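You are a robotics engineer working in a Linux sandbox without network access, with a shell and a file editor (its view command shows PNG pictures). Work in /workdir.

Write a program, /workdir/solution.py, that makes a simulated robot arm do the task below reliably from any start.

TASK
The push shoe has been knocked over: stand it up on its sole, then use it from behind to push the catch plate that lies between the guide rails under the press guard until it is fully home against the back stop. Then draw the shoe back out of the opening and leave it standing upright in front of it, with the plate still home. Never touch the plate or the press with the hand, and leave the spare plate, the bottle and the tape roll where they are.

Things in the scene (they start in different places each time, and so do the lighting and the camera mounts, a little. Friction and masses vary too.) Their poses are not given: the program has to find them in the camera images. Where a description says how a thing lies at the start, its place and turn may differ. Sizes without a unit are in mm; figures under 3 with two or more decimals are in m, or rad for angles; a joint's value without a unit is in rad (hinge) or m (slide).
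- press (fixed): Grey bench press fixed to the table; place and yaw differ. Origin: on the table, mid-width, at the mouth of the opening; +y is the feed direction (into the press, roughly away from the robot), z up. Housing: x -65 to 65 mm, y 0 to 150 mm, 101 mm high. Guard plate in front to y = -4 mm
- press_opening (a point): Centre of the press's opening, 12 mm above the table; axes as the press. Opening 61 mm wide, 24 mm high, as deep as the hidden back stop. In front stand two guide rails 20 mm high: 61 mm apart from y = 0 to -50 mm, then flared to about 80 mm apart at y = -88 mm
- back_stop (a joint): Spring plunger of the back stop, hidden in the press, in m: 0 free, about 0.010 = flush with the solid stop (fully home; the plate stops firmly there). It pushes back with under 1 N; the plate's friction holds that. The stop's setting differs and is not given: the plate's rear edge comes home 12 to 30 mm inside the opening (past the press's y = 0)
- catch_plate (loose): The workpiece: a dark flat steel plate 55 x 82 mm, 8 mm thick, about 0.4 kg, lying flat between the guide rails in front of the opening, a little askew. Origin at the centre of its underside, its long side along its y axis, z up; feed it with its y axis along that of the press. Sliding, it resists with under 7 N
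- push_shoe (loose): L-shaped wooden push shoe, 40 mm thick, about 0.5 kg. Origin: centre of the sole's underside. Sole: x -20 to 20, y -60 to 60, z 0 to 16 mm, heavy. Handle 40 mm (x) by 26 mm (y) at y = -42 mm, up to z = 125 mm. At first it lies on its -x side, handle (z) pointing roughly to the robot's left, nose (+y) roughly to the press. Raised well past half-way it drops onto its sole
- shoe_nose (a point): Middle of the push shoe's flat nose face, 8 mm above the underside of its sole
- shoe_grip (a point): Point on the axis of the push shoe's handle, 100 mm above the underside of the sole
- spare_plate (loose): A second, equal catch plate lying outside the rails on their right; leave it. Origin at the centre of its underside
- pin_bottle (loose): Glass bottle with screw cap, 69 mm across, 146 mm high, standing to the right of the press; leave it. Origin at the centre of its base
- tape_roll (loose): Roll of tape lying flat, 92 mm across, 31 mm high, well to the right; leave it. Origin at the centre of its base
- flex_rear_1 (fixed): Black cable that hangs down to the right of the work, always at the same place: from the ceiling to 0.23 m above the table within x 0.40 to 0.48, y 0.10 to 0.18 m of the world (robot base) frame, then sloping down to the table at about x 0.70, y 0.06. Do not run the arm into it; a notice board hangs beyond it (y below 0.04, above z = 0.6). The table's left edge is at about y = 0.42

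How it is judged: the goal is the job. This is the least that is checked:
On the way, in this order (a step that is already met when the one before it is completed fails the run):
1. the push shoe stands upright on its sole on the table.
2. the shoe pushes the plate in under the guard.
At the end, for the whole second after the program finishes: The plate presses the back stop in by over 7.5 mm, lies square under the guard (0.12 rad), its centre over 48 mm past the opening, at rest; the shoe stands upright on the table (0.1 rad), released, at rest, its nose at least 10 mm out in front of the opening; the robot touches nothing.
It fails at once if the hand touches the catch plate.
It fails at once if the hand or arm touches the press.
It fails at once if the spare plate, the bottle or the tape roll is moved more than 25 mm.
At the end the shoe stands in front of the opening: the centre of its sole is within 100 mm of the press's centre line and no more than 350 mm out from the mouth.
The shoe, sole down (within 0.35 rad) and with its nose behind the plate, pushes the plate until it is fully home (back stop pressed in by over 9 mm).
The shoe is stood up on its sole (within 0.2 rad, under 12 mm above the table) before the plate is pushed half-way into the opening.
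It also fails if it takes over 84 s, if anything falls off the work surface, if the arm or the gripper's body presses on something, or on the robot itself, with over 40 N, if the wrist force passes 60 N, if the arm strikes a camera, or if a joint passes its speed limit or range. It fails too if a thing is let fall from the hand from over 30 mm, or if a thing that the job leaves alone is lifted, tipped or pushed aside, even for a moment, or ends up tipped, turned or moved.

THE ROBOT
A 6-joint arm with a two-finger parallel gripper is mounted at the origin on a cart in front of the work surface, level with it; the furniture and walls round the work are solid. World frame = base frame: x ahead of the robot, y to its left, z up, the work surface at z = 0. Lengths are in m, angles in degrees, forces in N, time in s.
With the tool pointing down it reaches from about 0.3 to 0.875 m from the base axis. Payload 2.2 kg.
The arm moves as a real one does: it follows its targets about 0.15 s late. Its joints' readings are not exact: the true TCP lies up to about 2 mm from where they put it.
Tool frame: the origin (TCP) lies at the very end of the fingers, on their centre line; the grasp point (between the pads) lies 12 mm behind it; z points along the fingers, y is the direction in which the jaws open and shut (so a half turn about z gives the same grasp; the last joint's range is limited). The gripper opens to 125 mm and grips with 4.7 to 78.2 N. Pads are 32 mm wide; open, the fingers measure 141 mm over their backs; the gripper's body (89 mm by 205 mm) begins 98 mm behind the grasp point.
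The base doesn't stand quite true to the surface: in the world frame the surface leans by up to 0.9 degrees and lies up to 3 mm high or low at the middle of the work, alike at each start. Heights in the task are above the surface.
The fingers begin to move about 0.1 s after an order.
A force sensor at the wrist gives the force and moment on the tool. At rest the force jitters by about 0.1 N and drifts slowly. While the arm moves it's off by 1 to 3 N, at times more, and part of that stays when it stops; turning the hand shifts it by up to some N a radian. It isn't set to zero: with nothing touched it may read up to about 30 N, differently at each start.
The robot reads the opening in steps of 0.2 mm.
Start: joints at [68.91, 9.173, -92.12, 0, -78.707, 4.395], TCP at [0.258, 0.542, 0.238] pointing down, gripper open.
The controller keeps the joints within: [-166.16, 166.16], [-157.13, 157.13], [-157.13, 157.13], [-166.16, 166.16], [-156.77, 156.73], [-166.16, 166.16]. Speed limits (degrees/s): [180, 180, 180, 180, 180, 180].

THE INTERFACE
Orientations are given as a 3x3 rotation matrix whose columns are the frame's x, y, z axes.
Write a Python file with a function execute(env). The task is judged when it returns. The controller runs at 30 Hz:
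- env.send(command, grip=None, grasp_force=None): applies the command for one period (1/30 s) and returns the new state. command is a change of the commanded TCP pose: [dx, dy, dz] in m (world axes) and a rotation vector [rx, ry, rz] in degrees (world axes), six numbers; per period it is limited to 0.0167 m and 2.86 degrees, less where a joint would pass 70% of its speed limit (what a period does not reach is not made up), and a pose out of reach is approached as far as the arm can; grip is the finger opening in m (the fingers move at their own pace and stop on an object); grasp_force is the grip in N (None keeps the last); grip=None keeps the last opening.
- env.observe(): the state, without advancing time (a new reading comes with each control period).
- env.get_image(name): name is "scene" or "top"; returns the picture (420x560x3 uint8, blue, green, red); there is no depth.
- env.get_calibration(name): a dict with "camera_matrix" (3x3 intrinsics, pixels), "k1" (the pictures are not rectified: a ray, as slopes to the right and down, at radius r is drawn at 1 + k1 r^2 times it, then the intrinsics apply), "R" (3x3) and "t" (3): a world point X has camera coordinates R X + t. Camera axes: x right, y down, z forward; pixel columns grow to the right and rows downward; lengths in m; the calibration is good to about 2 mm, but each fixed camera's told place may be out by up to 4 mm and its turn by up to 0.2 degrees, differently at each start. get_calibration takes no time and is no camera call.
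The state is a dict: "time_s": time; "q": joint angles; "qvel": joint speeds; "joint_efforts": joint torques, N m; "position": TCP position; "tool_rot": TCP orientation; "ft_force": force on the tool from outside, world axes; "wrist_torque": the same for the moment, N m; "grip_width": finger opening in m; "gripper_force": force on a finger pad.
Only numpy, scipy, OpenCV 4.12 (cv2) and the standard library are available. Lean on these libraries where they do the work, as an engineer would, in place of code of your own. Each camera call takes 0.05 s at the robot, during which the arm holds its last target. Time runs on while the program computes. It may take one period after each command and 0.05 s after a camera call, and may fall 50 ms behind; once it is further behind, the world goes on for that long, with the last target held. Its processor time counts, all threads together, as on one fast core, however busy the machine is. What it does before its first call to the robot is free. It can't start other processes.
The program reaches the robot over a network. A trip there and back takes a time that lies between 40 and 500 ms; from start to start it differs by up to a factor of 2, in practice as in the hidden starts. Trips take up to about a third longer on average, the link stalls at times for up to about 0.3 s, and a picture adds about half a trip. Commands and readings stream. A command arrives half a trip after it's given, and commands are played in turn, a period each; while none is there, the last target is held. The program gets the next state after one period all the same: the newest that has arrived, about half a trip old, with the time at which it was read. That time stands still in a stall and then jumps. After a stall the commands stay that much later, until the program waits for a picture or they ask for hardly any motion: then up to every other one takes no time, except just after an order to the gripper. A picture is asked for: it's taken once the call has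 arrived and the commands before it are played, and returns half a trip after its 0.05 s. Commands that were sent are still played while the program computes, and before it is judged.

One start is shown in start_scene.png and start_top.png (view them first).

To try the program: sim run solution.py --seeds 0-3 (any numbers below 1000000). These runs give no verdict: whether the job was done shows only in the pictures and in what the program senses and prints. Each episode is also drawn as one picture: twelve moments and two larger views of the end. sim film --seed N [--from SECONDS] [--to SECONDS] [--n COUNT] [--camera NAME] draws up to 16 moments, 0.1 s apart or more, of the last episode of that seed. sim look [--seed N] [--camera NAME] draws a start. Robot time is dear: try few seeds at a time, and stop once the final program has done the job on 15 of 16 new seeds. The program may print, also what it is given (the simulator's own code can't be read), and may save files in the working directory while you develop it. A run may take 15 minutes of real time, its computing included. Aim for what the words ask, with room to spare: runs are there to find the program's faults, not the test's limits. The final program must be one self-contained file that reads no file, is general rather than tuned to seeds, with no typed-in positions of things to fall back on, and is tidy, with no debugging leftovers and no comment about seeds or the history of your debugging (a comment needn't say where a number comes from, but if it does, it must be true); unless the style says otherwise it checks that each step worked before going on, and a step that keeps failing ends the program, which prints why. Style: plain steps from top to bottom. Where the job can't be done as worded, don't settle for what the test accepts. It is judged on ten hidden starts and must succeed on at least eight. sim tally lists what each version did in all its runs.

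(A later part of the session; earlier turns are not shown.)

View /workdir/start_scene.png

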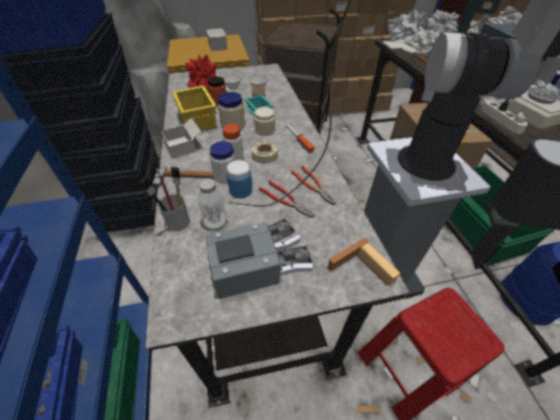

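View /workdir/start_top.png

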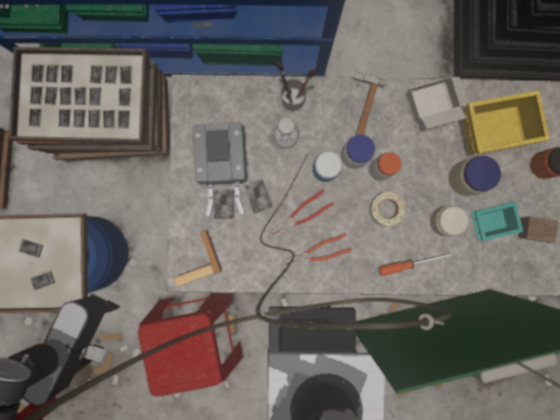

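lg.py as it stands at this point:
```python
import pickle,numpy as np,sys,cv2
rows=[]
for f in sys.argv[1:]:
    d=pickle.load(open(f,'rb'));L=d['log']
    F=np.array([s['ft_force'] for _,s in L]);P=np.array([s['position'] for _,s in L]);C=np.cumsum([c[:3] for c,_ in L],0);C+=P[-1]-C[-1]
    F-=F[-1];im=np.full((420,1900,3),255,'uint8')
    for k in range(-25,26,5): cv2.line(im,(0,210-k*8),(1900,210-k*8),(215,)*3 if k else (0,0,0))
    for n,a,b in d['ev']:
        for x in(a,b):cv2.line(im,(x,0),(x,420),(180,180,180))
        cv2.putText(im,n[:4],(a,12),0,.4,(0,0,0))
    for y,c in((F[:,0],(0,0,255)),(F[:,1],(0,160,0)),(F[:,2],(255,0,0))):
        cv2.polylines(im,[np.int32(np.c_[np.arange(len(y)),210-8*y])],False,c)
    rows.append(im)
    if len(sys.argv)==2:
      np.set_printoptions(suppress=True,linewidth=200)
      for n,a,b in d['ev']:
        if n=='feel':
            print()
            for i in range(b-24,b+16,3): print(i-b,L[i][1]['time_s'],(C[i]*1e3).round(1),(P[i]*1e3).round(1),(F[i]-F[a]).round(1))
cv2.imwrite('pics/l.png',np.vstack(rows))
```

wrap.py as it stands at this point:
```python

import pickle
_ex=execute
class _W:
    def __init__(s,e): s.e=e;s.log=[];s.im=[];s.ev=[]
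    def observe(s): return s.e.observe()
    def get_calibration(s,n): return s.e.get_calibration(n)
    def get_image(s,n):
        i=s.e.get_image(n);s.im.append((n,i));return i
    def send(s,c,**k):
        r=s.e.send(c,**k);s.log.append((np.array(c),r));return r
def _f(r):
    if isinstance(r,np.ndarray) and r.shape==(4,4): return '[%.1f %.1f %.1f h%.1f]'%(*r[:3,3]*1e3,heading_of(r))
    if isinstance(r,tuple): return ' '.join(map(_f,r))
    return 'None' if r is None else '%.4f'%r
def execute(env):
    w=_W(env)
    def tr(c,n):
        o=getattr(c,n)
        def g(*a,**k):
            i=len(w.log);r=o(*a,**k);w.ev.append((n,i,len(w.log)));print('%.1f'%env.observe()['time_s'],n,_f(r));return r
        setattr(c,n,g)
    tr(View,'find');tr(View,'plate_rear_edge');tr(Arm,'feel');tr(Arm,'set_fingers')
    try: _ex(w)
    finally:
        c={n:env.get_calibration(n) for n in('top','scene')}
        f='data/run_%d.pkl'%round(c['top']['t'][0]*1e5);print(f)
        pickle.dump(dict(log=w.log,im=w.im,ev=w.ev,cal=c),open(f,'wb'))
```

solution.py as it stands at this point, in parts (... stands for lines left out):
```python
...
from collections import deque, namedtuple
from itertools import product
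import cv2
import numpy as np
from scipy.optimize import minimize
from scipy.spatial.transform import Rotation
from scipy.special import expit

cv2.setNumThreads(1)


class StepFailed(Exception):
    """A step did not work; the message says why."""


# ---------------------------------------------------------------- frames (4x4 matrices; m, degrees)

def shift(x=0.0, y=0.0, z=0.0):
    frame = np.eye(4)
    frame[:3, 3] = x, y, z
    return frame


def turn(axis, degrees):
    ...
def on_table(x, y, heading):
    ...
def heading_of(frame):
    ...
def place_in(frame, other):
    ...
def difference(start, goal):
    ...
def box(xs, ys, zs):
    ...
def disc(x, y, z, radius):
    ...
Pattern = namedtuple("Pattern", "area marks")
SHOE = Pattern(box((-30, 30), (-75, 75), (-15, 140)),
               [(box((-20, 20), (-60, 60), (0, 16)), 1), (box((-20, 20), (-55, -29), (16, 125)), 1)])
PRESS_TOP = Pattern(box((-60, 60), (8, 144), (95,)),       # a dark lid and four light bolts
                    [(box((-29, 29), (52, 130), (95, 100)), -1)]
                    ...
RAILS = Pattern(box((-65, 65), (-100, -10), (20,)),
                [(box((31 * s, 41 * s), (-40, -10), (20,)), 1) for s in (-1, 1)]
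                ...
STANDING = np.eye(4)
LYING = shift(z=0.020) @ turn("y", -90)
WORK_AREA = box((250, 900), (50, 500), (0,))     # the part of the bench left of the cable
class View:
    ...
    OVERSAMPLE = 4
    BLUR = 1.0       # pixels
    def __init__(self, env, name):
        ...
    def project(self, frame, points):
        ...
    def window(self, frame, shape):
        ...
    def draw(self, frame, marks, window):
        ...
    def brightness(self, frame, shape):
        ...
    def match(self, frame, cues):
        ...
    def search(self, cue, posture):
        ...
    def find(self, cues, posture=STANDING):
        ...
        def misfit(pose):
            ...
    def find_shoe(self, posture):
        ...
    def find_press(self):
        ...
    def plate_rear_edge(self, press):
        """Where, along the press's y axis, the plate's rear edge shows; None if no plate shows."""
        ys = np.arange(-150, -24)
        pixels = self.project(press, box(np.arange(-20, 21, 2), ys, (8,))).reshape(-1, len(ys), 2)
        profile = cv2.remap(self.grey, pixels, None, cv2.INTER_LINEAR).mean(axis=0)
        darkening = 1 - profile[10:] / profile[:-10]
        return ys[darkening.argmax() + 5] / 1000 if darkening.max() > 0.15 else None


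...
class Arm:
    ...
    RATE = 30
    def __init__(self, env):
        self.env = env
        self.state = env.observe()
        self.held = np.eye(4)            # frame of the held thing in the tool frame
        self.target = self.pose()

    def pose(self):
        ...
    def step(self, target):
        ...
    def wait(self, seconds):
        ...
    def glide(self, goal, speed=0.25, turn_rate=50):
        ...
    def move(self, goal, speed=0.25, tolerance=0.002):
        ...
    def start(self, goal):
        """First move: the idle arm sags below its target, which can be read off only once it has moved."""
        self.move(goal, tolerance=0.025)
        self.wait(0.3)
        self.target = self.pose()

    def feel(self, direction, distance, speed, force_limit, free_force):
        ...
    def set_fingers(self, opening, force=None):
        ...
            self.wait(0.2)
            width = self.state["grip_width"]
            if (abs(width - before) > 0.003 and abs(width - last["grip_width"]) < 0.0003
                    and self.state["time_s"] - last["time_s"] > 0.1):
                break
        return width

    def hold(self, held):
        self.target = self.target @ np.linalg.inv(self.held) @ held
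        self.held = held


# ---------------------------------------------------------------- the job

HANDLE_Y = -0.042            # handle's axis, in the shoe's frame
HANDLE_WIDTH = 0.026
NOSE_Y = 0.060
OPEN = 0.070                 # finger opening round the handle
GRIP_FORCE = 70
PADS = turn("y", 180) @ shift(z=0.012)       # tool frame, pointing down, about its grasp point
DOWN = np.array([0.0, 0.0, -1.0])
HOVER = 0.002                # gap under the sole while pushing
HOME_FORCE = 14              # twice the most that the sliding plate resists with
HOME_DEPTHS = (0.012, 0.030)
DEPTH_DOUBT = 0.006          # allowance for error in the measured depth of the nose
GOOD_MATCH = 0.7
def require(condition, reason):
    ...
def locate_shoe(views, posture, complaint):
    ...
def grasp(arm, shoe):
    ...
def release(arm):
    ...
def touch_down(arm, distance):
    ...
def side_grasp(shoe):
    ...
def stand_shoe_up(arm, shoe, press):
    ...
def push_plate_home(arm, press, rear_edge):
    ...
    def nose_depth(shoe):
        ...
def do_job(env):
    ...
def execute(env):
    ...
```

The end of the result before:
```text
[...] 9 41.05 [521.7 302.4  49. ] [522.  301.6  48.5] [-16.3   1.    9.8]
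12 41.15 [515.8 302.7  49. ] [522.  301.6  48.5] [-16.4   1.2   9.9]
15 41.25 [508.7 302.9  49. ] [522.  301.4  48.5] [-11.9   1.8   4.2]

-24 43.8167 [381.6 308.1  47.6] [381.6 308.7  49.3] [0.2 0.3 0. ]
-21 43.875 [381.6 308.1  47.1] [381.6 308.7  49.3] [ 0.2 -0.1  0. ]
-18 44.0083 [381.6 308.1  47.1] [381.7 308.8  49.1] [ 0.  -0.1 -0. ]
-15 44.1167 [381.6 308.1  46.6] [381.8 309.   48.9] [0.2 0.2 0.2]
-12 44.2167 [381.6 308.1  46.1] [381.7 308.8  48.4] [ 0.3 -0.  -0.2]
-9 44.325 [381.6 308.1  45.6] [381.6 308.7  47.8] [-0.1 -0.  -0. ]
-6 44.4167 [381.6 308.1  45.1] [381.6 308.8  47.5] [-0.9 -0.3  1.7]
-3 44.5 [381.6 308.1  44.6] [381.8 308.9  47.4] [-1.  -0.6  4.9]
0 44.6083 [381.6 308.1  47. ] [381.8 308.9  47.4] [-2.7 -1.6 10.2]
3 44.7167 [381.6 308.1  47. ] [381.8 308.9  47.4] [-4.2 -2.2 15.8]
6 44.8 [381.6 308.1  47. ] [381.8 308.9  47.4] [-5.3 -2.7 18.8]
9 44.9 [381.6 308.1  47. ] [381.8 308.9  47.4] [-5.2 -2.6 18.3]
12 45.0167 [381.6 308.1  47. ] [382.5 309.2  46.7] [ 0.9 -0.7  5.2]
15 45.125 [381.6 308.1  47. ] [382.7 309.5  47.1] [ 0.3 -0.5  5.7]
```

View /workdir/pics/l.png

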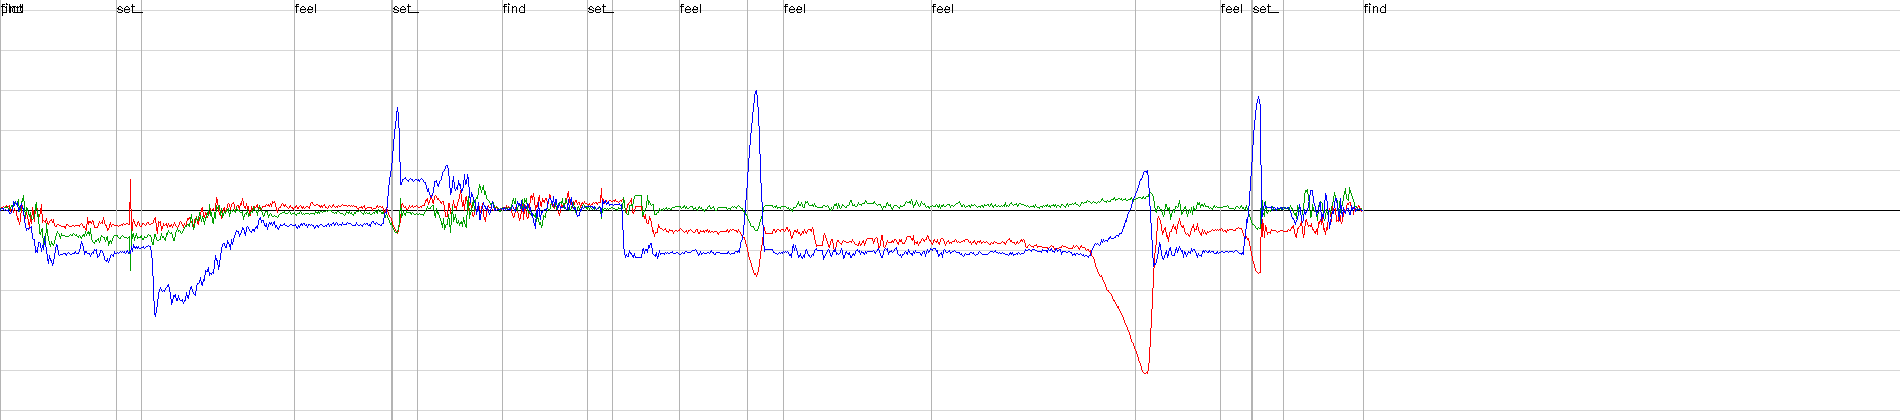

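```bash
cd /workdir; python3 - <<'E'
s=open('solution.py').read()
s=s.replace("np.arange(-150, -24)","np.arange(-120, -24)")
s=s.replace('''    """A step did not work; the message says why."""
''','''    """A step did not work; the message says why."""


class Missed(StepFailed):
    """A failure that leaves the robot ready to try the step again."""
''')
s=s.replace("First move: the idle arm sags below its target, which can be read off only once it has moved.","Move from idle: the arm sags below its target, which can be read off only once it has moved.")
s=s.replace('''    def hold(self, held):
''','''    def hold(self, held):
        """From now on, steer the frame `held` (given in the tool frame)."""
''')
s=s[:s.index('# ---------------------------------------------------------------- the job')]+'''# ---------------------------------------------------------------- handling the shoe

HANDLE_Y = -0.042            # handle's axis, in the shoe's frame
HANDLE_WIDTH = 0.026
NOSE_Y = 0.060
RAILS_END_Y = -0.088         # in the press's frame
HOME_DEPTHS = (0.012, 0.030)
DEPTH_DOUBT = 0.007          # allowance for error in the measured depth of the nose
HOME_FORCE = 14              # twice the most that the sliding plate resists with
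HOVER = 0.002                # gap under the sole while pushing
OPEN = 0.070                 # finger opening round the handle
GRIP_FORCE = 70
LEAN = 60                    # the hand leans this far left on the lying shoe, so only 30 degrees right once it stands
PADS = turn("y", 180) @ shift(z=0.012)                   # tool frame, pointing down, about its grasp point
HAND_BODY = box((-45, 45), (-103, 103), (-210, -110))    # in the tool frame
DOWN = np.array([0.0, 0.0, -1.0])
GOOD_MATCH = 0.7
TRIES = 3


def require(condition, reason, failure=StepFailed):
    if not condition:
        raise failure(reason)


def attempt(step, *args):
    for _ in range(TRIES - 1):
        try:
            return step(*args)
        except Missed as reason:
            print(f"Trying again: {reason}.")
    return step(*args)


def see_shoe(env, posture, complaint):
    """The shoe's frame in the top and the scene camera, provided both see it in this posture at one place."""
    frames, scores = zip(*(View(env, name).find_shoe(posture) for name in ("top", "scene")))
    require(min(scores) > GOOD_MATCH and np.linalg.norm(place_in(*frames)) < 0.025, complaint, Missed)
    return frames


def free_spot(press, y, heading):
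    """A place for the shoe between the table's front edge and the rails, with its handle at this y."""
    return on_table(min(press[0, 3] - 0.225, 0.385), y, heading) @ shift(y=-HANDLE_Y)


def lying_grasp(shoe, lean):
    """Tool pose on the lying shoe's handle, the hand leaning towards the handle's free end."""
    return shoe @ shift(0.008, HANDLE_Y, 0.055) @ turn("y", 90 - lean) @ PADS


def clears_press(tool, press):
    """Whether the hand's body stays well in front of the press's housing."""
    return all(place_in(press, tool @ shift(*corner))[1] < -0.030 for corner in HAND_BODY)


def grasp(arm, tool, shoe):
    """Come down to the pose `tool` and take hold of the handle."""
    arm.move(tool, speed=0.1)
    width = arm.set_fingers(0.0, GRIP_FORCE)
    if abs(width - HANDLE_WIDTH) > 0.004:
        release(arm)
        withdraw(arm)
        raise Missed(f"the fingers shut to {width * 1000:.0f} mm, not on the handle")
    arm.hold(np.linalg.solve(tool, shoe))


def touch_down(arm, distance):
    """Lower the held shoe until the table carries it."""
    contact = arm.feel(DOWN, distance, 0.005, 3.5, arm.wait(0.3))
    require(contact is not None, "the shoe did not meet the table")
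    arm.step(shift(z=contact[2, 3] - arm.target[2, 3]) @ arm.target)
    arm.wait(0.5)


def set_down_at(arm, spot):
    """Lift the held shoe above the rails' height, carry it to `spot` and let go of it on the table."""
    arm.glide(shift(z=0.04) @ arm.target, speed=0.1)
    arm.glide(shift(z=0.045) @ spot, speed=0.15, turn_rate=35)
    arm.move(shift(z=0.014) @ spot, speed=0.06)
    require(arm.state["grip_width"] > HANDLE_WIDTH - 0.004, "the shoe slipped out of the hand")
    touch_down(arm, 0.03)
    release(arm)


def release(arm):
    require(arm.set_fingers(OPEN) > OPEN - 0.005, "the fingers did not open")
    arm.hold(np.eye(4))


def withdraw(arm):
    """Draw the open hand off the handle and out of the cameras' way."""
    arm.glide(arm.target @ shift(z=-0.13))
    arm.move(arm.parked)


# ---------------------------------------------------------------- the steps

def find_press_and_plate(env):
    """The top view, the press's frame in it and the plate's rear edge along the press's y axis."""
    top = View(env, "top")
    press, score = top.find_press()
    require(score > GOOD_MATCH, "the press was not found", Missed)
    rear_edge = top.plate_rear_edge(press)
    require(rear_edge is not None, "no plate was found between the rails", Missed)
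    return top, press, rear_edge


def stand_shoe_up(env, arm, press):
    """Pick the lying shoe up and set it on its sole; returns where it was put and where it is then seen."""
    sightings = see_shoe(env, LYING, "the lying shoe was not found")
    shoe = on_table(*np.mean([(*frame[:2, 3], heading_of(frame)) for frame in sightings], axis=0)) @ LYING
    env.send(np.zeros(6), grip=OPEN)

    if not clears_press(lying_grasp(shoe, LEAN), press):
        print("The shoe lies close to the press: moving it clear first.")
        arm.start(shift(z=0.08) @ lying_grasp(shoe, 0))
        grasp(arm, lying_grasp(shoe, 0), shoe)
        shoe = free_spot(press, 0.28, 0) @ LYING
        set_down_at(arm, shoe)

    arm.start(shift(z=0.07) @ lying_grasp(shoe, LEAN))
    grasp(arm, lying_grasp(shoe, LEAN), shoe)
    spot = free_spot(press, 0.36, -30)      # far left and turned right, so that the hand clears the cable
    set_down_at(arm, spot)
    withdraw(arm)
    return spot, attempt(see_shoe, env, STANDING, "the shoe is not seen upright")[0]


def take_from_above(arm, shoe):
    """Grasp the standing shoe low on its handle, where the push has little leverage."""
    tool = shoe @ shift(0, HANDLE_Y, 0.060) @ PADS
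    arm.glide(shift(z=0.11) @ tool)
    grasp(arm, tool, shoe)


def line_up(arm, press, rear_edge):
    """Bring the held shoe behind the plate, its sole just off the table."""
    behind_plate = press @ shift(y=min(rear_edge, RAILS_END_Y) - 0.018 - NOSE_Y)
    arm.glide(shift(z=0.007) @ arm.target)
    arm.move(shift(z=0.007) @ behind_plate, speed=0.1)
    touch_down(arm, 0.018)
    arm.move(shift(z=HOVER) @ arm.target)


def push_plate_home(arm, press):
    """Push until the plate stops firmly, draw back, and check that it stopped where the back stop can be."""
    def nose_depth(shoe):
        return place_in(press, shoe)[1] + NOSE_Y

    start, feed = arm.target, press[:3, 1]
    nearest, farthest = HOME_DEPTHS[0] - DEPTH_DOUBT, HOME_DEPTHS[1] + DEPTH_DOUBT
    arm_give = 0.015                        # how far the target may lead the shoe under load
    free_force = arm.wait(0.3)
    stop = arm.feel(feed, nearest - nose_depth(start), 0.025, HOME_FORCE, free_force)
    if stop is None:
        stop = arm.feel(feed, farthest - nearest + arm_give, 0.008, HOME_FORCE, free_force)
    arm.glide(shift(*-arm_give * feed) @ arm.target, speed=0.02)
    arm.move(start, speed=0.08)
    require(stop is not None, "the back stop was not felt", Missed)
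    depth = nose_depth(stop)
    require(nearest < depth < farthest, f"the push stopped at a depth of {depth * 1000:.0f} mm, not at home", Missed)
    print(f"The plate stopped firmly with its rear edge {depth * 1000:.0f} mm inside the opening.")


def check_result(env, press, first_view):
    """The shoe must stand in front of the opening, and the dark plate be gone from between the rails."""
    across, along, _ = place_in(press, see_shoe(env, STANDING, "the shoe is not seen upright at the end")[0])
    require(abs(across) < 0.05 and along + NOSE_Y < -0.02, "the shoe does not stand in front of the opening")
    lane = box((-20, 20), (-80, -25), (0,))
    before, after = (view.brightness(press, lane) / view.brightness(np.eye(4), WORK_AREA)
                     for view in (first_view, View(env, "top")))
    require(after > 1.1 * before, "the plate still shows between the rails", Missed)


def execute(env):
    arm = Arm(env)
    try:
        first_view, press_seen, rear_edge = attempt(find_press_and_plate, env)
        shoe_put, shoe_seen = attempt(stand_shoe_up, env, arm, press_seen)

        # Along the jaws the shoe's true place is known, which shows the top camera's error that way.
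        # Across them the error is the same for shoe and press, and cancels.
        correction = shift(*-place_in(shoe_put, shoe_seen)[1] * shoe_put[:3, 1])
        shoe, press = correction @ shoe_seen, correction @ press_seen

        attempt(take_from_above, arm, shoe)
        line_up(arm, press, rear_edge)
        attempt(push_plate_home, arm, press)
        touch_down(arm, 0.012)
        release(arm)
        withdraw(arm)
        attempt(check_result, env, press_seen, first_view)
        print("Done: the plate is home and the shoe stands in front of the opening.")
    except StepFailed as reason:
        print(f"Stopped: {reason}.")
'''
s=s.replace("        self.target = self.pose()\n\n    def pose","        self.target = self.parked = self.pose()\n\n    def pose")
open('solution.py','w').write(s)
E
sed -i "s/tr(View,'find');/tr(View,'find');tr(View,'brightness');/" wrap.py
cat solution.py wrap.py > dev.py; sim run dev.py --seeds 7;sim run dev.py --seeds 1; sim run dev.py --seeds 3; python3 lg.py data/run_11143.pkl data/run_12923.pkl data/run_13425.pkl
```

View /workdir/pics/l.png

```text
seed 7: ran (63.31 s, 0.42 s of it while the program computed)
  peaks (forces smoothed over 0.04 s; joint_speed as a share of its limit): {'wrist_N': 21.72, 'joint_speed': 0.34}
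  printed:
    0.5 brightness 132.1667
    0.7 find [628.7 325.2 0.0 h1.0] 0.9064
    0.7 plate_rear_edge -0.0890
    1.3 find [487.4 202.9 20.0 h-21.6] 0.9624
    1.9 find [482.8 203.7 20.0 h-22.4] 0.9497
    The shoe lies close to the press: moving it clear first.
    6.9 set_fingers 0.0258
    13.3 feel [427.7 280.1 21.2 h-0.0]
    14.7 set_fingers 0.0699
    19.3 set_fingers 0.0258
    27.3 feel [422.2 339.6 2.5 h-30.0]
    28.8 set_fingers 0.0699
    32.2 find [421.9 335.6 0.0 h-30.1] 0.9550
    32.8 find [416.8 334.9 0.0 h-32.2] 0.9489
    36.6 set_fingers 0.0258
    40.7 feel [460.4 323.6 -0.2 h1.0]
    46.8 feel None
    51.3 feel [597.5 324.3 0.3 h1.1]
    The plate stopped firmly with its rear edge 31 mm inside the opening.
    55.9 feel [460.4 323.6 -0.2 h1.0]
    57.3 set_fingers 0.0699
    60.8 find [461.3 323.8 0.0 h1.4] 0.9602
    61.3 find [457.6 323.5 0.0 h0.3] 0.9291
    61.9 brightness 91.5833
    61.9 brightness 132.1667
    61.9 brightness 138.5833
    61.9 brightness 132.3333
    Done: the plate is home and the shoe stands in front of the opening.
    data/run_11143.pkl
seed 7 drawn, picture: /workdir/pics/film_11_7.png
1 run
seed 1: ran (59.59 s, 0.3 s of it while the program computed)
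  peaks (forces smoothed over 0.04 s; joint_speed as a share of its limit): {'wrist_N': 21.36, 'joint_speed': 0.4}
  printed:
    0.4 brightness 135.3333
    0.6 find [632.0 307.2 0.0 h11.0] 0.9049
    0.6 plate_rear_edge -0.0920
    1.1 find [462.6 208.6 20.0 h-17.5] 0.9790
    1.6 find [468.3 204.8 20.0 h-18.0] 0.9715
    The shoe lies close to the press: moving it clear first.
    6.5 set_fingers 0.0258
    12.5 feel [427.4 280.0 21.2 h-0.0]
    13.8 set_fingers 0.0699
    18.3 set_fingers 0.0258
    25.5 feel [422.1 339.7 6.1 h-30.0]
    26.9 set_fingers 0.0699
    30.1 find [417.7 340.7 0.0 h-30.2] 0.9745
    30.6 find [423.0 335.2 0.0 h-30.9] 0.9743
    34.4 set_fingers 0.0258
    38.8 feel [469.2 273.0 -0.8 h11.0]
    44.9 feel None
    48.0 feel [596.7 296.8 -0.0 h11.1]
    The plate stopped firmly with its rear edge 20 mm inside the opening.
    52.4 feel [469.2 273.0 -0.8 h11.0]
    53.8 set_fingers 0.0699
    57.1 find [466.5 275.5 0.0 h11.3] 0.9789
    57.7 find [472.7 270.9 0.0 h11.1] 0.9585
    58.2 brightness 94.5833
    58.2 brightness 135.3333
    58.2 brightness 136.6667
    58.2 brightness 135.1667
    Done: the plate is home and the shoe stands in front of the opening.
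    data/run_12923.pkl
seed 1 drawn, picture: /workdir/pics/film_12_1.png
1 run
seed 3: ran (47.86 s, 0.49 s of it while the program computed)
  peaks (forces smoothed over 0.04 s; joint_speed as a share of its limit): {'wrist_N': 19.85, 'joint_speed': 0.38}
  printed:
    0.3 brightness 144.1667
    0.6 find [611.3 288.2 0.0 h6.0] 0.9231
    0.6 plate_rear_edge -0.0900
    1.0 find [436.2 318.5 20.0 h23.3] 0.9398
    1.5 find [435.8 318.7 20.0 h23.2] 0.9458
    6.1 set_fingers 0.0258
    14.7 feel [422.1 339.5 -0.4 h-30.0]
    16.1 set_fingers 0.0699
    19.2 find [420.9 331.5 0.0 h-29.4] 0.9370
    19.7 find [419.4 332.5 0.0 h-32.1] 0.9467
    23.3 set_fingers 0.0258
    27.3 feel [441.7 272.3 -0.9 h6.0]
    33.1 feel None
    36.7 feel [573.8 284.9 -0.3 h6.1]
    The plate stopped firmly with its rear edge 25 mm inside the opening.
    41.0 feel [441.7 272.4 -0.9 h6.0]
    42.4 set_fingers 0.0699
    45.6 find [441.0 272.7 0.0 h6.3] 0.9441
    46.1 find [440.5 273.9 0.0 h5.8] 0.9221
    46.5 brightness 112.1667
    46.5 brightness 144.1667
    46.5 brightness 150.1667
    46.5 brightness 144.1667
    Done: the plate is home and the shoe stands in front of the opening.
    data/run_13425.pkl
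seed 3 drawn, picture: /workdir/pics/film_13_3.png
1 run
```

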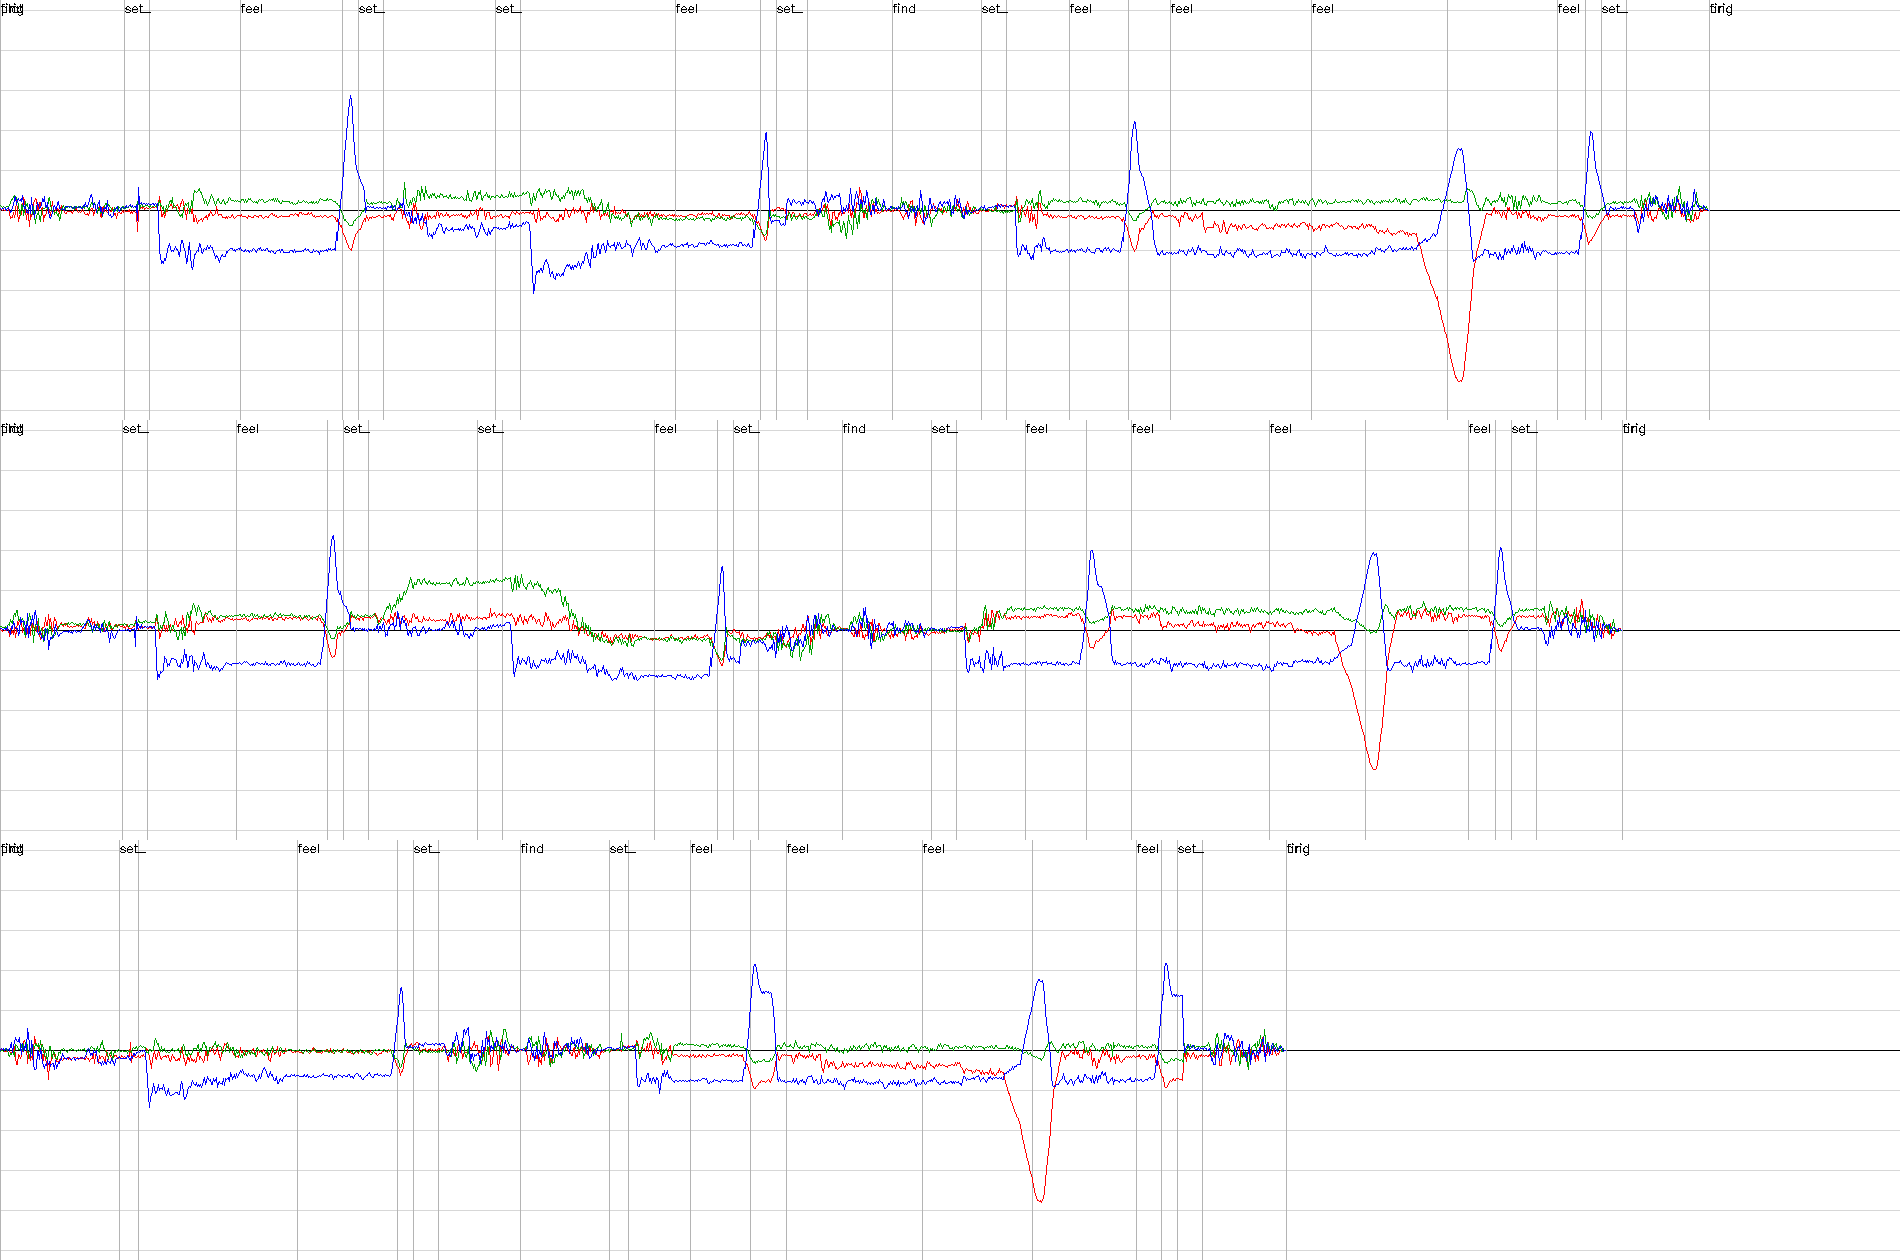

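```bash
cd /workdir; python3 - <<'E'
s=open('solution.py').read()
s=s.replace('''HOME_DEPTHS = (0.012, 0.030)
DEPTH_DOUBT = 0.007          # allowance for error in the measured depth of the nose
''','''HOME_DEPTHS = (0.005, 0.040)  # 12 to 30 mm, widened for camera error and the grip's give
''').replace("HOME_DEPTHS[0] - DEPTH_DOUBT, HOME_DEPTHS[1] + DEPTH_DOUBT","HOME_DEPTHS")
open('solution.py','w').write(s)
s=s.replace("        attempt(push_plate_home, arm, press)\n","        attempt(push_plate_home, arm, press)\n        arm.wait(3)\n        attempt(push_plate_home, arm, press)\n")
open('dev2.py','w').write(s+open('wrap.py').read())
E
sim run dev2.py --seeds 5; python3 - <<'E'
import pickle,numpy as np
d=pickle.load(open('/workdir/data/run_13369.pkl','rb'));L=d['log']
fe=[e for e in d['ev'] if e[0]=='feel']
for k in(-4,-2):
    _,a,b=fe[k];f0=L[fe[k-1][1]][1]['ft_force'][0]
    print([(round(float(s['position'][0]*1e3),1),round(float(f0-s['ft_force'][0]),1)) for _,s in L[b-80:b:3]])
E
sim film --seed 1 --from 4 --to 48 --n 12 --camera top
```

View /workdir/pics/film_11_7.png

```text
seed 5: ran (66.48 s, 0.37 s of it while the program computed)
  peaks (forces smoothed over 0.04 s; joint_speed as a share of its limit): {'wrist_N': 24.51, 'joint_speed': 0.36}
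  printed:
    0.5 brightness 152.5000
    0.7 find [584.4 317.3 0.0 h6.5] 0.8774
    0.7 plate_rear_edge -0.0890
    1.2 find [442.9 210.3 20.0 h-7.7] 0.9525
    1.8 find [443.1 206.2 20.0 h-8.6] 0.9466
    6.6 set_fingers 0.0258
    14.7 feel [396.3 338.8 0.8 h-30.0]
    16.3 set_fingers 0.0699
    19.7 find [396.0 335.5 0.0 h-30.2] 0.9351
    20.3 find [395.5 330.9 0.0 h-30.7] 0.9572
    24.1 set_fingers 0.0258
    28.4 feel [417.1 298.7 -1.0 h6.5]
    34.7 feel None
    39.2 feel [551.2 312.7 -0.5 h6.6]
    The plate stopped firmly with its rear edge 28 mm inside the opening.
    50.3 feel None
    54.7 feel [551.2 312.9 -0.5 h6.6]
    The plate stopped firmly with its rear edge 28 mm inside the opening.
    59.2 feel [417.1 298.8 -1.0 h6.5]
    60.6 set_fingers 0.0699
    63.9 find [417.6 300.6 0.0 h6.3] 0.9391
    64.5 find [416.8 295.1 0.0 h6.9] 0.9419
    65.1 brightness 113.3333
    65.1 brightness 152.5000
    65.1 brightness 157.3333
    65.1 brightness 153.0000
    Done: the plate is home and the shoe stands in front of the opening.
    data/run_13369.pkl
seed 5 drawn, picture: /workdir/pics/film_14_5.png
1 run
[(498.1, 0.9), (498.6, 1.8), (499.5, 1.3), (500.4, 1.7), (501.2, 1.3), (502.0, 1.7), (502.7, 1.5), (503.3, 1.6), (503.3, 1.6), (505.2, 1.8), (505.6, 1.5), (505.6, 2.1), (506.2, 1.4), (506.5, 1.8), (507.1, 1.4), (507.9, 1.8), (508.6, 1.9), (509.4, 2.4), (509.4, 3.3), (509.6, 5.0), (509.7, 6.3), (509.9, 7.0), (509.9, 8.6), (510.0, 10.4), (510.1, 11.6), (510.2, 13.3), (510.2, 14.9)]
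[(498.7, 0.3), (499.6, -0.1), (500.3, -0.1), (501.1, -0.1), (501.8, 0.1), (502.6, 0.3), (503.5, -0.1), (504.3, 0.0), (505.1, 0.2), (505.9, 0.3), (506.6, 0.0), (507.5, -0.1), (508.3, -0.2), (509.0, -0.2), (509.4, 0.9), (509.5, 2.2), (509.7, 3.6), (509.8, 5.1), (509.9, 6.5), (509.9, 8.3), (509.9, 8.3), (509.9, 8.3), (510.1, 11.9), (510.1, 11.8), (510.1, 12.6), (510.2, 13.5), (510.2, 14.4)]
picture: /workdir/pics/part_0_1.png
```

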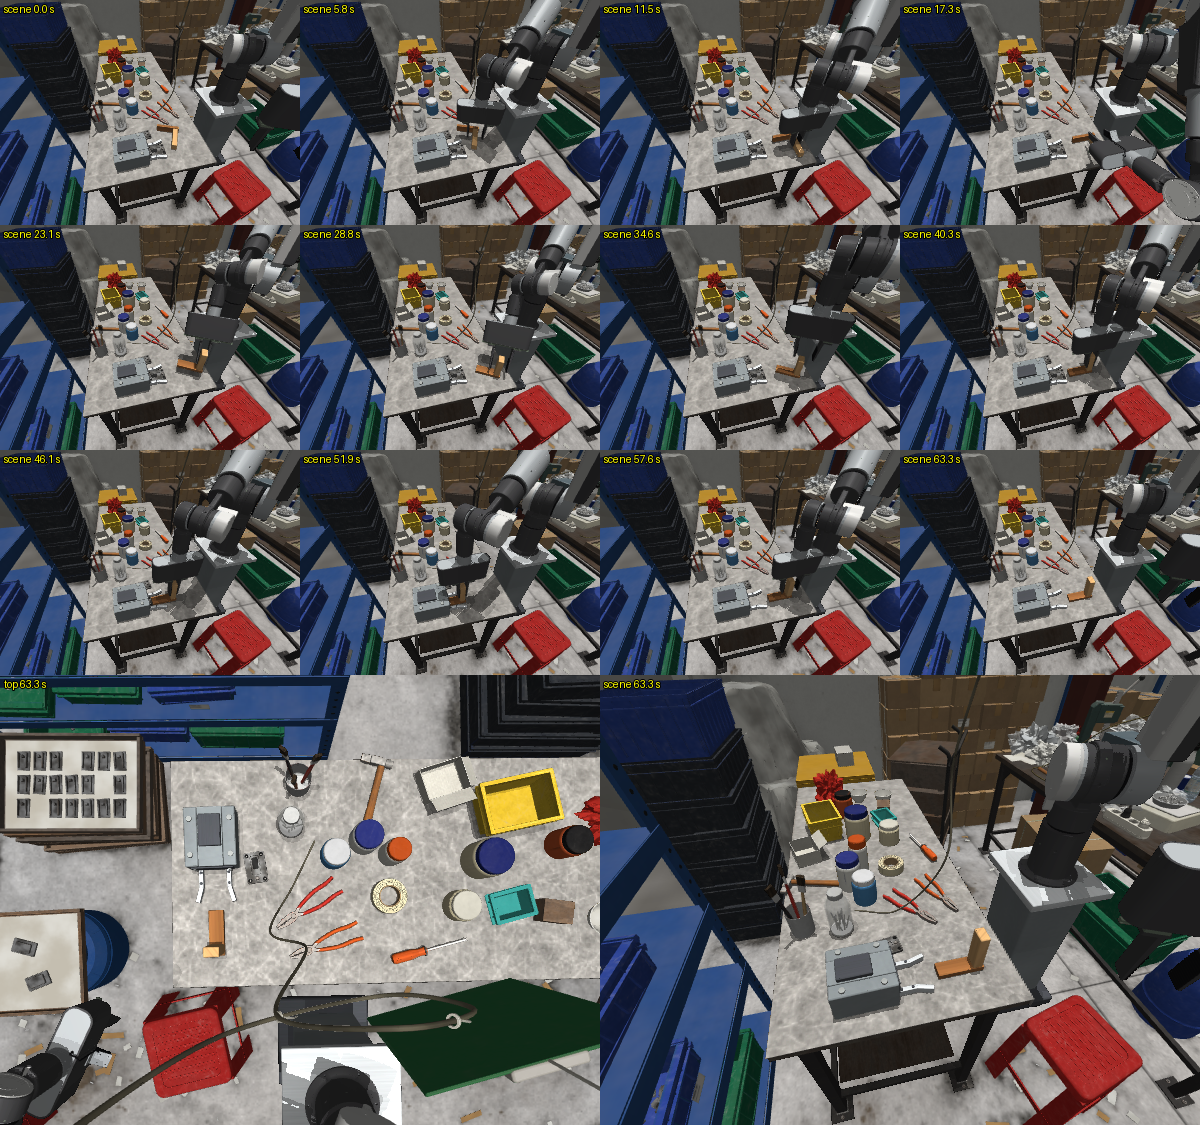

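View /workdir/pics/part_0_1.png

```bash
cd /workdir; sed -n 1,290p solution.py
```

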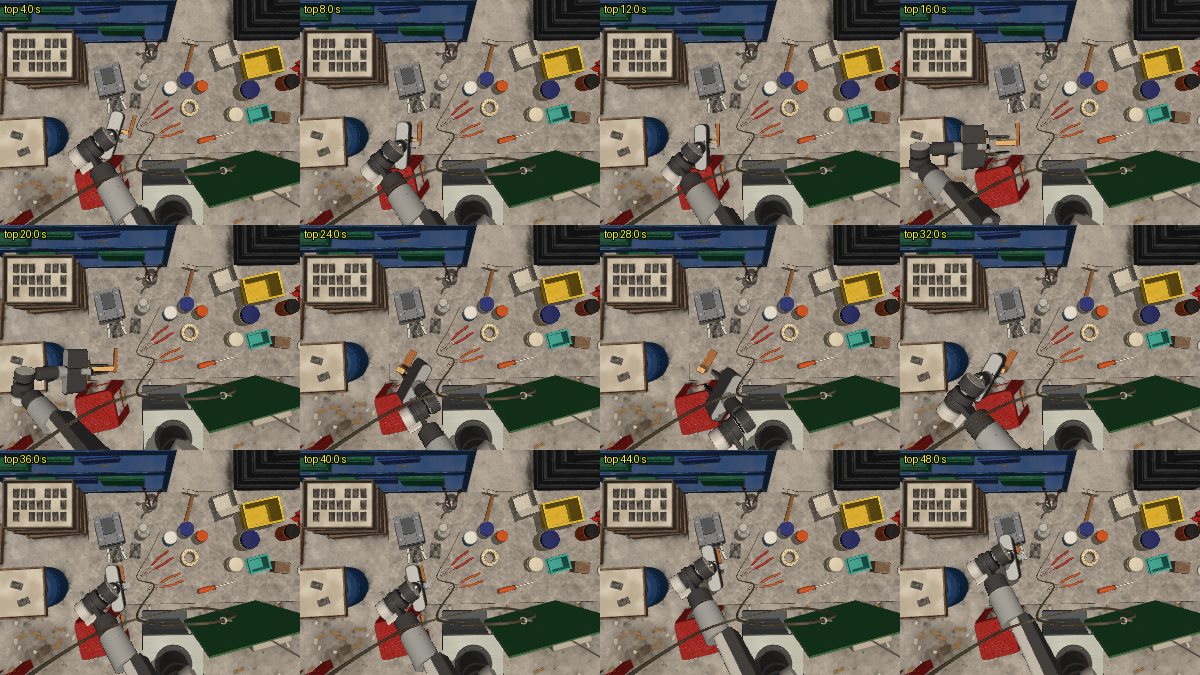

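```text
"""Stand the push shoe up and use it to push the catch plate home in the press."""
from collections import deque, namedtuple
from itertools import product

import cv2
import numpy as np
from scipy.optimize import minimize
from scipy.spatial.transform import Rotation
from scipy.special import expit

cv2.setNumThreads(1)


class StepFailed(Exception):
    """A step did not work; the message says why."""


class Missed(StepFailed):
    """A failure that leaves the robot ready to try the step again."""


# ---------------------------------------------------------------- frames (4x4 matrices; m, degrees)

def shift(x=0.0, y=0.0, z=0.0):
    frame = np.eye(4)
    frame[:3, 3] = x, y, z
    return frame


def turn(axis, degrees):
    frame = np.eye(4)
    frame[:3, :3] = Rotation.from_euler(axis, degrees, degrees=True).as_matrix()
    return frame


def on_table(x, y, heading):
    """Upright frame at (x, y) whose y axis points `heading` degrees left of straight ahead."""
    return shift(x, y) @ turn("z", heading - 90)


def heading_of(frame):
    return np.degrees(np.arctan2(frame[1, 1], frame[0, 1]))


def place_in(frame, other):
    """Origin of `other` in the coordinates of `frame`."""
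    return np.linalg.solve(frame, other)[:3, 3]


def difference(start, goal):
    """Translation and rotation vector from one frame to another, in world axes."""
    rotation = Rotation.from_matrix(goal[:3, :3] @ start[:3, :3].T)
    return goal[:3, 3] - start[:3, 3], rotation.as_rotvec(degrees=True)


# ---------------------------------------------------------------- shapes (corners of convex pieces)

def box(xs, ys, zs):
    return np.array(list(product(xs, ys, zs))) / 1000


def disc(x, y, z, radius):
    angles = np.linspace(0, 2 * np.pi, 12, endpoint=False)
    return np.array([(x + radius * np.cos(a), y + radius * np.sin(a), z) for a in angles]) / 1000


# How a thing looks: (shape, brightness) marks, compared with a picture inside the shape `area`.
Pattern = namedtuple("Pattern", "area marks")

SHOE = Pattern(box((-30, 30), (-75, 75), (-15, 140)),
               [(box((-20, 20), (-60, 60), (0, 16)), 1), (box((-20, 20), (-55, -29), (16, 125)), 1)])
PRESS_TOP = Pattern(box((-60, 60), (8, 144), (95,)),       # a dark lid and four light bolts
                    [(box((-29, 29), (52, 130), (95, 100)), -1)]
                    + [(disc(x, y, 99, 6), 0.7) for x, y in product((-50, 50), (30, 120))])
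RAILS = Pattern(box((-65, 65), (-100, -10), (20,)),
                [(box((31 * s, 41 * s), (-40, -10), (20,)), 1) for s in (-1, 1)]
                + [(np.vstack([box((31 * s, 41 * s), (-40,), (20,)),
                               box((43 * s, 53 * s), (-87,), (20,))]), 1) for s in (-1, 1)])

STANDING = np.eye(4)
LYING = shift(z=0.020) @ turn("y", -90)
WORK_AREA = box((250, 900), (50, 500), (0,))     # the part of the bench left of the cable


# ---------------------------------------------------------------- vision

class View:
    """A camera's picture of the work area, in which known shapes can be found."""
    OVERSAMPLE = 4
    BLUR = 1.0       # pixels

    def __init__(self, env, name):
        self.calibration = env.get_calibration(name)
        picture = np.mean([env.get_image(name) for _ in range(2)], axis=0, dtype=np.float32)
        self.grey = picture.mean(axis=2)
        blue, green, red = cv2.split(picture)
        self.wood = expit(((red - blue) / (red + 10) - 0.25) / 0.04) * (green > 0.45 * red)

    def project(self, frame, points):
        """Pixels at which points given in `frame` are drawn."""
        cal = self.calibration
        rotation = cv2.Rodrigues(cal["R"] @ frame[:3, :3])[0]
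        pixels, _ = cv2.projectPoints(points, rotation, cal["R"] @ frame[:3, 3] + cal["t"],
                                      cal["camera_matrix"], np.array([cal["k1"], 0, 0, 0]))
        return pixels[:, 0].astype(np.float32)

    def window(self, frame, shape):
        """Rows and columns of the picture that hold a shape."""
        pixels = np.clip(self.project(frame, shape), 0, np.array(self.grey.shape[::-1]) - 1)
        left, top, width, height = cv2.boundingRect(pixels.astype(np.float32))
        return slice(top, top + height), slice(left, left + width)

    def draw(self, frame, marks, window):
        """The marks as this camera would see them."""
        rows, cols = window
        size = np.array([cols.stop - cols.start, rows.stop - rows.start])
        canvas = np.zeros(size[::-1] * self.OVERSAMPLE, np.float32)
        for shape, value in marks:
            pixels = (self.project(frame, shape) - (cols.start, rows.start) + 0.5) * self.OVERSAMPLE - 0.5
            cv2.fillConvexPoly(canvas, cv2.convexHull(np.int32(np.round(pixels * 16))), value, shift=4)
        return cv2.GaussianBlur(cv2.resize(canvas, size, interpolation=cv2.INTER_AREA), (0, 0), self.BLUR)

    def brightness(self, frame, shape):
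        """Median grey level inside a shape."""
        window = self.window(frame, shape)
        return np.median(self.grey[window][self.draw(frame, [(shape, 1)], window) > 0.5])

    def match(self, frame, cues):
        """Mean correlation of (image, pattern) cues with a thing that is at `frame`."""
        scores = []
        for image, pattern in cues:
            window = self.window(frame, pattern.area)
            weights = self.draw(frame, [(pattern.area, 1)], window).ravel()
            cov = np.cov(image[window].ravel(), self.draw(frame, pattern.marks, window).ravel(), aweights=weights)
            scores.append(cov[0, 1] / np.sqrt(cov[0, 0] * cov[1, 1] + 1e-12))
        return np.mean(scores)

    def search(self, cue, posture):
        """Rough (x, y, heading) of the best match in the work area, one for each heading tried."""
        image, pattern = cue
        middle = WORK_AREA.mean(axis=0)[:2]
        area = self.window(np.eye(4), WORK_AREA)
        to_table = cv2.getPerspectiveTransform(self.project(np.eye(4), WORK_AREA), np.float32(WORK_AREA[:, :2]))
        for heading in range(-50, 51, 5):
            frame = on_table(*middle, heading) @ posture
            window = self.window(frame, pattern.area)
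            scores = cv2.matchTemplate(image[area], self.draw(frame, pattern.marks, window), cv2.TM_CCOEFF_NORMED)
            offset = np.add(cv2.minMaxLoc(scores)[3],
                            (area[1].start - window[1].start, area[0].start - window[0].start))
            pixel = self.project(shift(*middle), np.zeros((1, 3))) + offset
            yield (*cv2.perspectiveTransform(pixel[None], to_table)[0, 0], heading)

    def find(self, cues, posture=STANDING):
        """Frame of the thing that the cues describe, and how well it matches (1 is perfect)."""
        def misfit(pose):
            return -self.match(on_table(*pose) @ posture, cues)

        pose = np.array(min((guess for cue in cues for guess in self.search(cue, posture)), key=misfit))
        for steps in ((0.006, 0.006, 3), (-0.002, -0.002, -1)):
            simplex = pose + np.vstack([np.zeros(3), np.diag(steps)])
            pose = minimize(misfit, pose, method="Nelder-Mead", options={"initial_simplex": simplex, "maxfev": 70}).x
        return on_table(*pose) @ posture, -misfit(pose)

    def find_shoe(self, posture):
        return self.find([(self.wood, SHOE)], posture)

    def find_press(self):
        table = self.brightness(np.eye(4), WORK_AREA)
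        lighter_than_table = np.maximum(self.grey - 1.08 * table, 0) * (1 - self.wood)
        return self.find([(lighter_than_table, RAILS), (self.grey, PRESS_TOP)])

    def plate_rear_edge(self, press):
        """Where, along the press's y axis, the plate's rear edge shows; None if no plate shows."""
        ys = np.arange(-120, -24)
        pixels = self.project(press, box(np.arange(-20, 21, 2), ys, (8,))).reshape(-1, len(ys), 2)
        profile = cv2.remap(self.grey, pixels, None, cv2.INTER_LINEAR).mean(axis=0)
        darkening = 1 - profile[10:] / profile[:-10]
        return ys[darkening.argmax() + 5] / 1000 if darkening.max() > 0.15 else None


# ---------------------------------------------------------------- arm

class Arm:
    """Moves the hand; while something is held, poses are those of the held thing."""
    RATE = 30

    def __init__(self, env):
        self.env = env
        self.state = env.observe()
        self.held = np.eye(4)            # frame of the held thing in the tool frame
        self.target = self.parked = self.pose()

    def pose(self):
        tool = shift(*self.state["position"])
        tool[:3, :3] = self.state["tool_rot"]
        return tool @ self.held

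    def step(self, target):
        old, new = (frame @ np.linalg.inv(self.held) for frame in (self.target, target))
        self.state = self.env.send(np.concatenate(difference(old, new)))
        self.target = target

    def wait(self, seconds):
        """Hold still; returns the mean force on the tool."""
        forces = []
        for _ in range(round(seconds * self.RATE)):
            self.state = self.env.send(np.zeros(6))
            forces.append(self.state["ft_force"])
        return np.mean(forces, axis=0)

    def glide(self, goal, speed=0.25, turn_rate=50):
        """Send a smooth straight move, without waiting for the arm to arrive."""
        start = self.target
        way, rotation = difference(start, goal)
        seconds = 0.3 + max(np.linalg.norm(way) / speed, np.linalg.norm(rotation) / turn_rate)
        for part in np.sin(np.linspace(0, np.pi / 2, round(seconds * self.RATE))[1:]) ** 2:
            target = shift(*part * way) @ start
            target[:3, :3] = Rotation.from_rotvec(part * rotation, degrees=True).as_matrix() @ start[:3, :3]
            self.step(target)

    def move(self, goal, speed=0.25, tolerance=0.002):
        """Glide to `goal` and check that the arm comes to rest there."""
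        self.glide(goal, speed)
        for _ in range(25):
            self.wait(0.1)
            way, rotation = difference(self.pose(), goal)
            if (np.linalg.norm(way) < tolerance and np.linalg.norm(rotation) < 3
                    and np.abs(self.state["qvel"]).max() < 0.5):
                return
        raise StepFailed(f"the arm did not settle at its target ({np.linalg.norm(way) * 1000:.0f} mm off)")

    def start(self, goal):
        """Move from idle: the arm sags below its target, which can be read off only once it has moved."""
        self.move(goal, tolerance=0.025)
        self.wait(0.3)
        self.target = self.pose()

    def feel(self, direction, distance, speed, force_limit, free_force):
        """Advance until the resistance passes `force_limit`; returns the pose there, or None if it never does."""
        travelled = 0.0
        resistance = deque([0.0] * 3, maxlen=3)
        while travelled < distance:
            read_at = self.state["time_s"]
            self.step(shift(*direction * speed / self.RATE) @ self.target)
            travelled += speed / self.RATE
            while self.state["time_s"] == read_at:      # never advance blind while the link stalls
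                self.wait(1 / self.RATE)
            resistance.append((free_force - self.state["ft_force"]) @ direction)
            if min(resistance) > force_limit:
                return self.pose()
        return None

    def set_fingers(self, opening, force=None):
        """Move the fingers and wait until they have stopped; returns the opening reached."""
        before = self.state["grip_width"]
        self.state = self.env.send(np.zeros(6), grip=opening, grasp_force=force)
        for _ in range(20):
            last = self.state
            self.wait(0.2)
            width = self.state["grip_width"]
            if (abs(width - before) > 0.003 and abs(width - last["grip_width"]) < 0.0003
                    and self.state["time_s"] - last["time_s"] > 0.1):
                break
        return width

    def hold(self, held):
        """From now on, steer the frame `held` (given in the tool frame)."""
        self.target = self.target @ np.linalg.inv(self.held) @ held
        self.held = held


# ---------------------------------------------------------------- handling the shoe

HANDLE_Y = -0.042            # handle's axis, in the shoe's frame
HANDLE_WIDTH = 0.026
NOSE_Y = 0.060
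RAILS_END_Y = -0.088         # in the press's frame
HOME_DEPTHS = (0.005, 0.040)  # 12 to 30 mm, widened for camera error and the grip's give
HOME_FORCE = 14              # twice the most that the sliding plate resists with
HOVER = 0.002                # gap under the sole while pushing
OPEN = 0.070                 # finger opening round the handle
GRIP_FORCE = 70
LEAN = 60                    # the hand leans this far left on the lying shoe, so only 30 degrees right once it stands
PADS = turn("y", 180) @ shift(z=0.012)                   # tool frame, pointing down, about its grasp point
HAND_BODY = box((-45, 45), (-103, 103), (-210, -110))    # in the tool frame
DOWN = np.array([0.0, 0.0, -1.0])
GOOD_MATCH = 0.7
TRIES = 3
```

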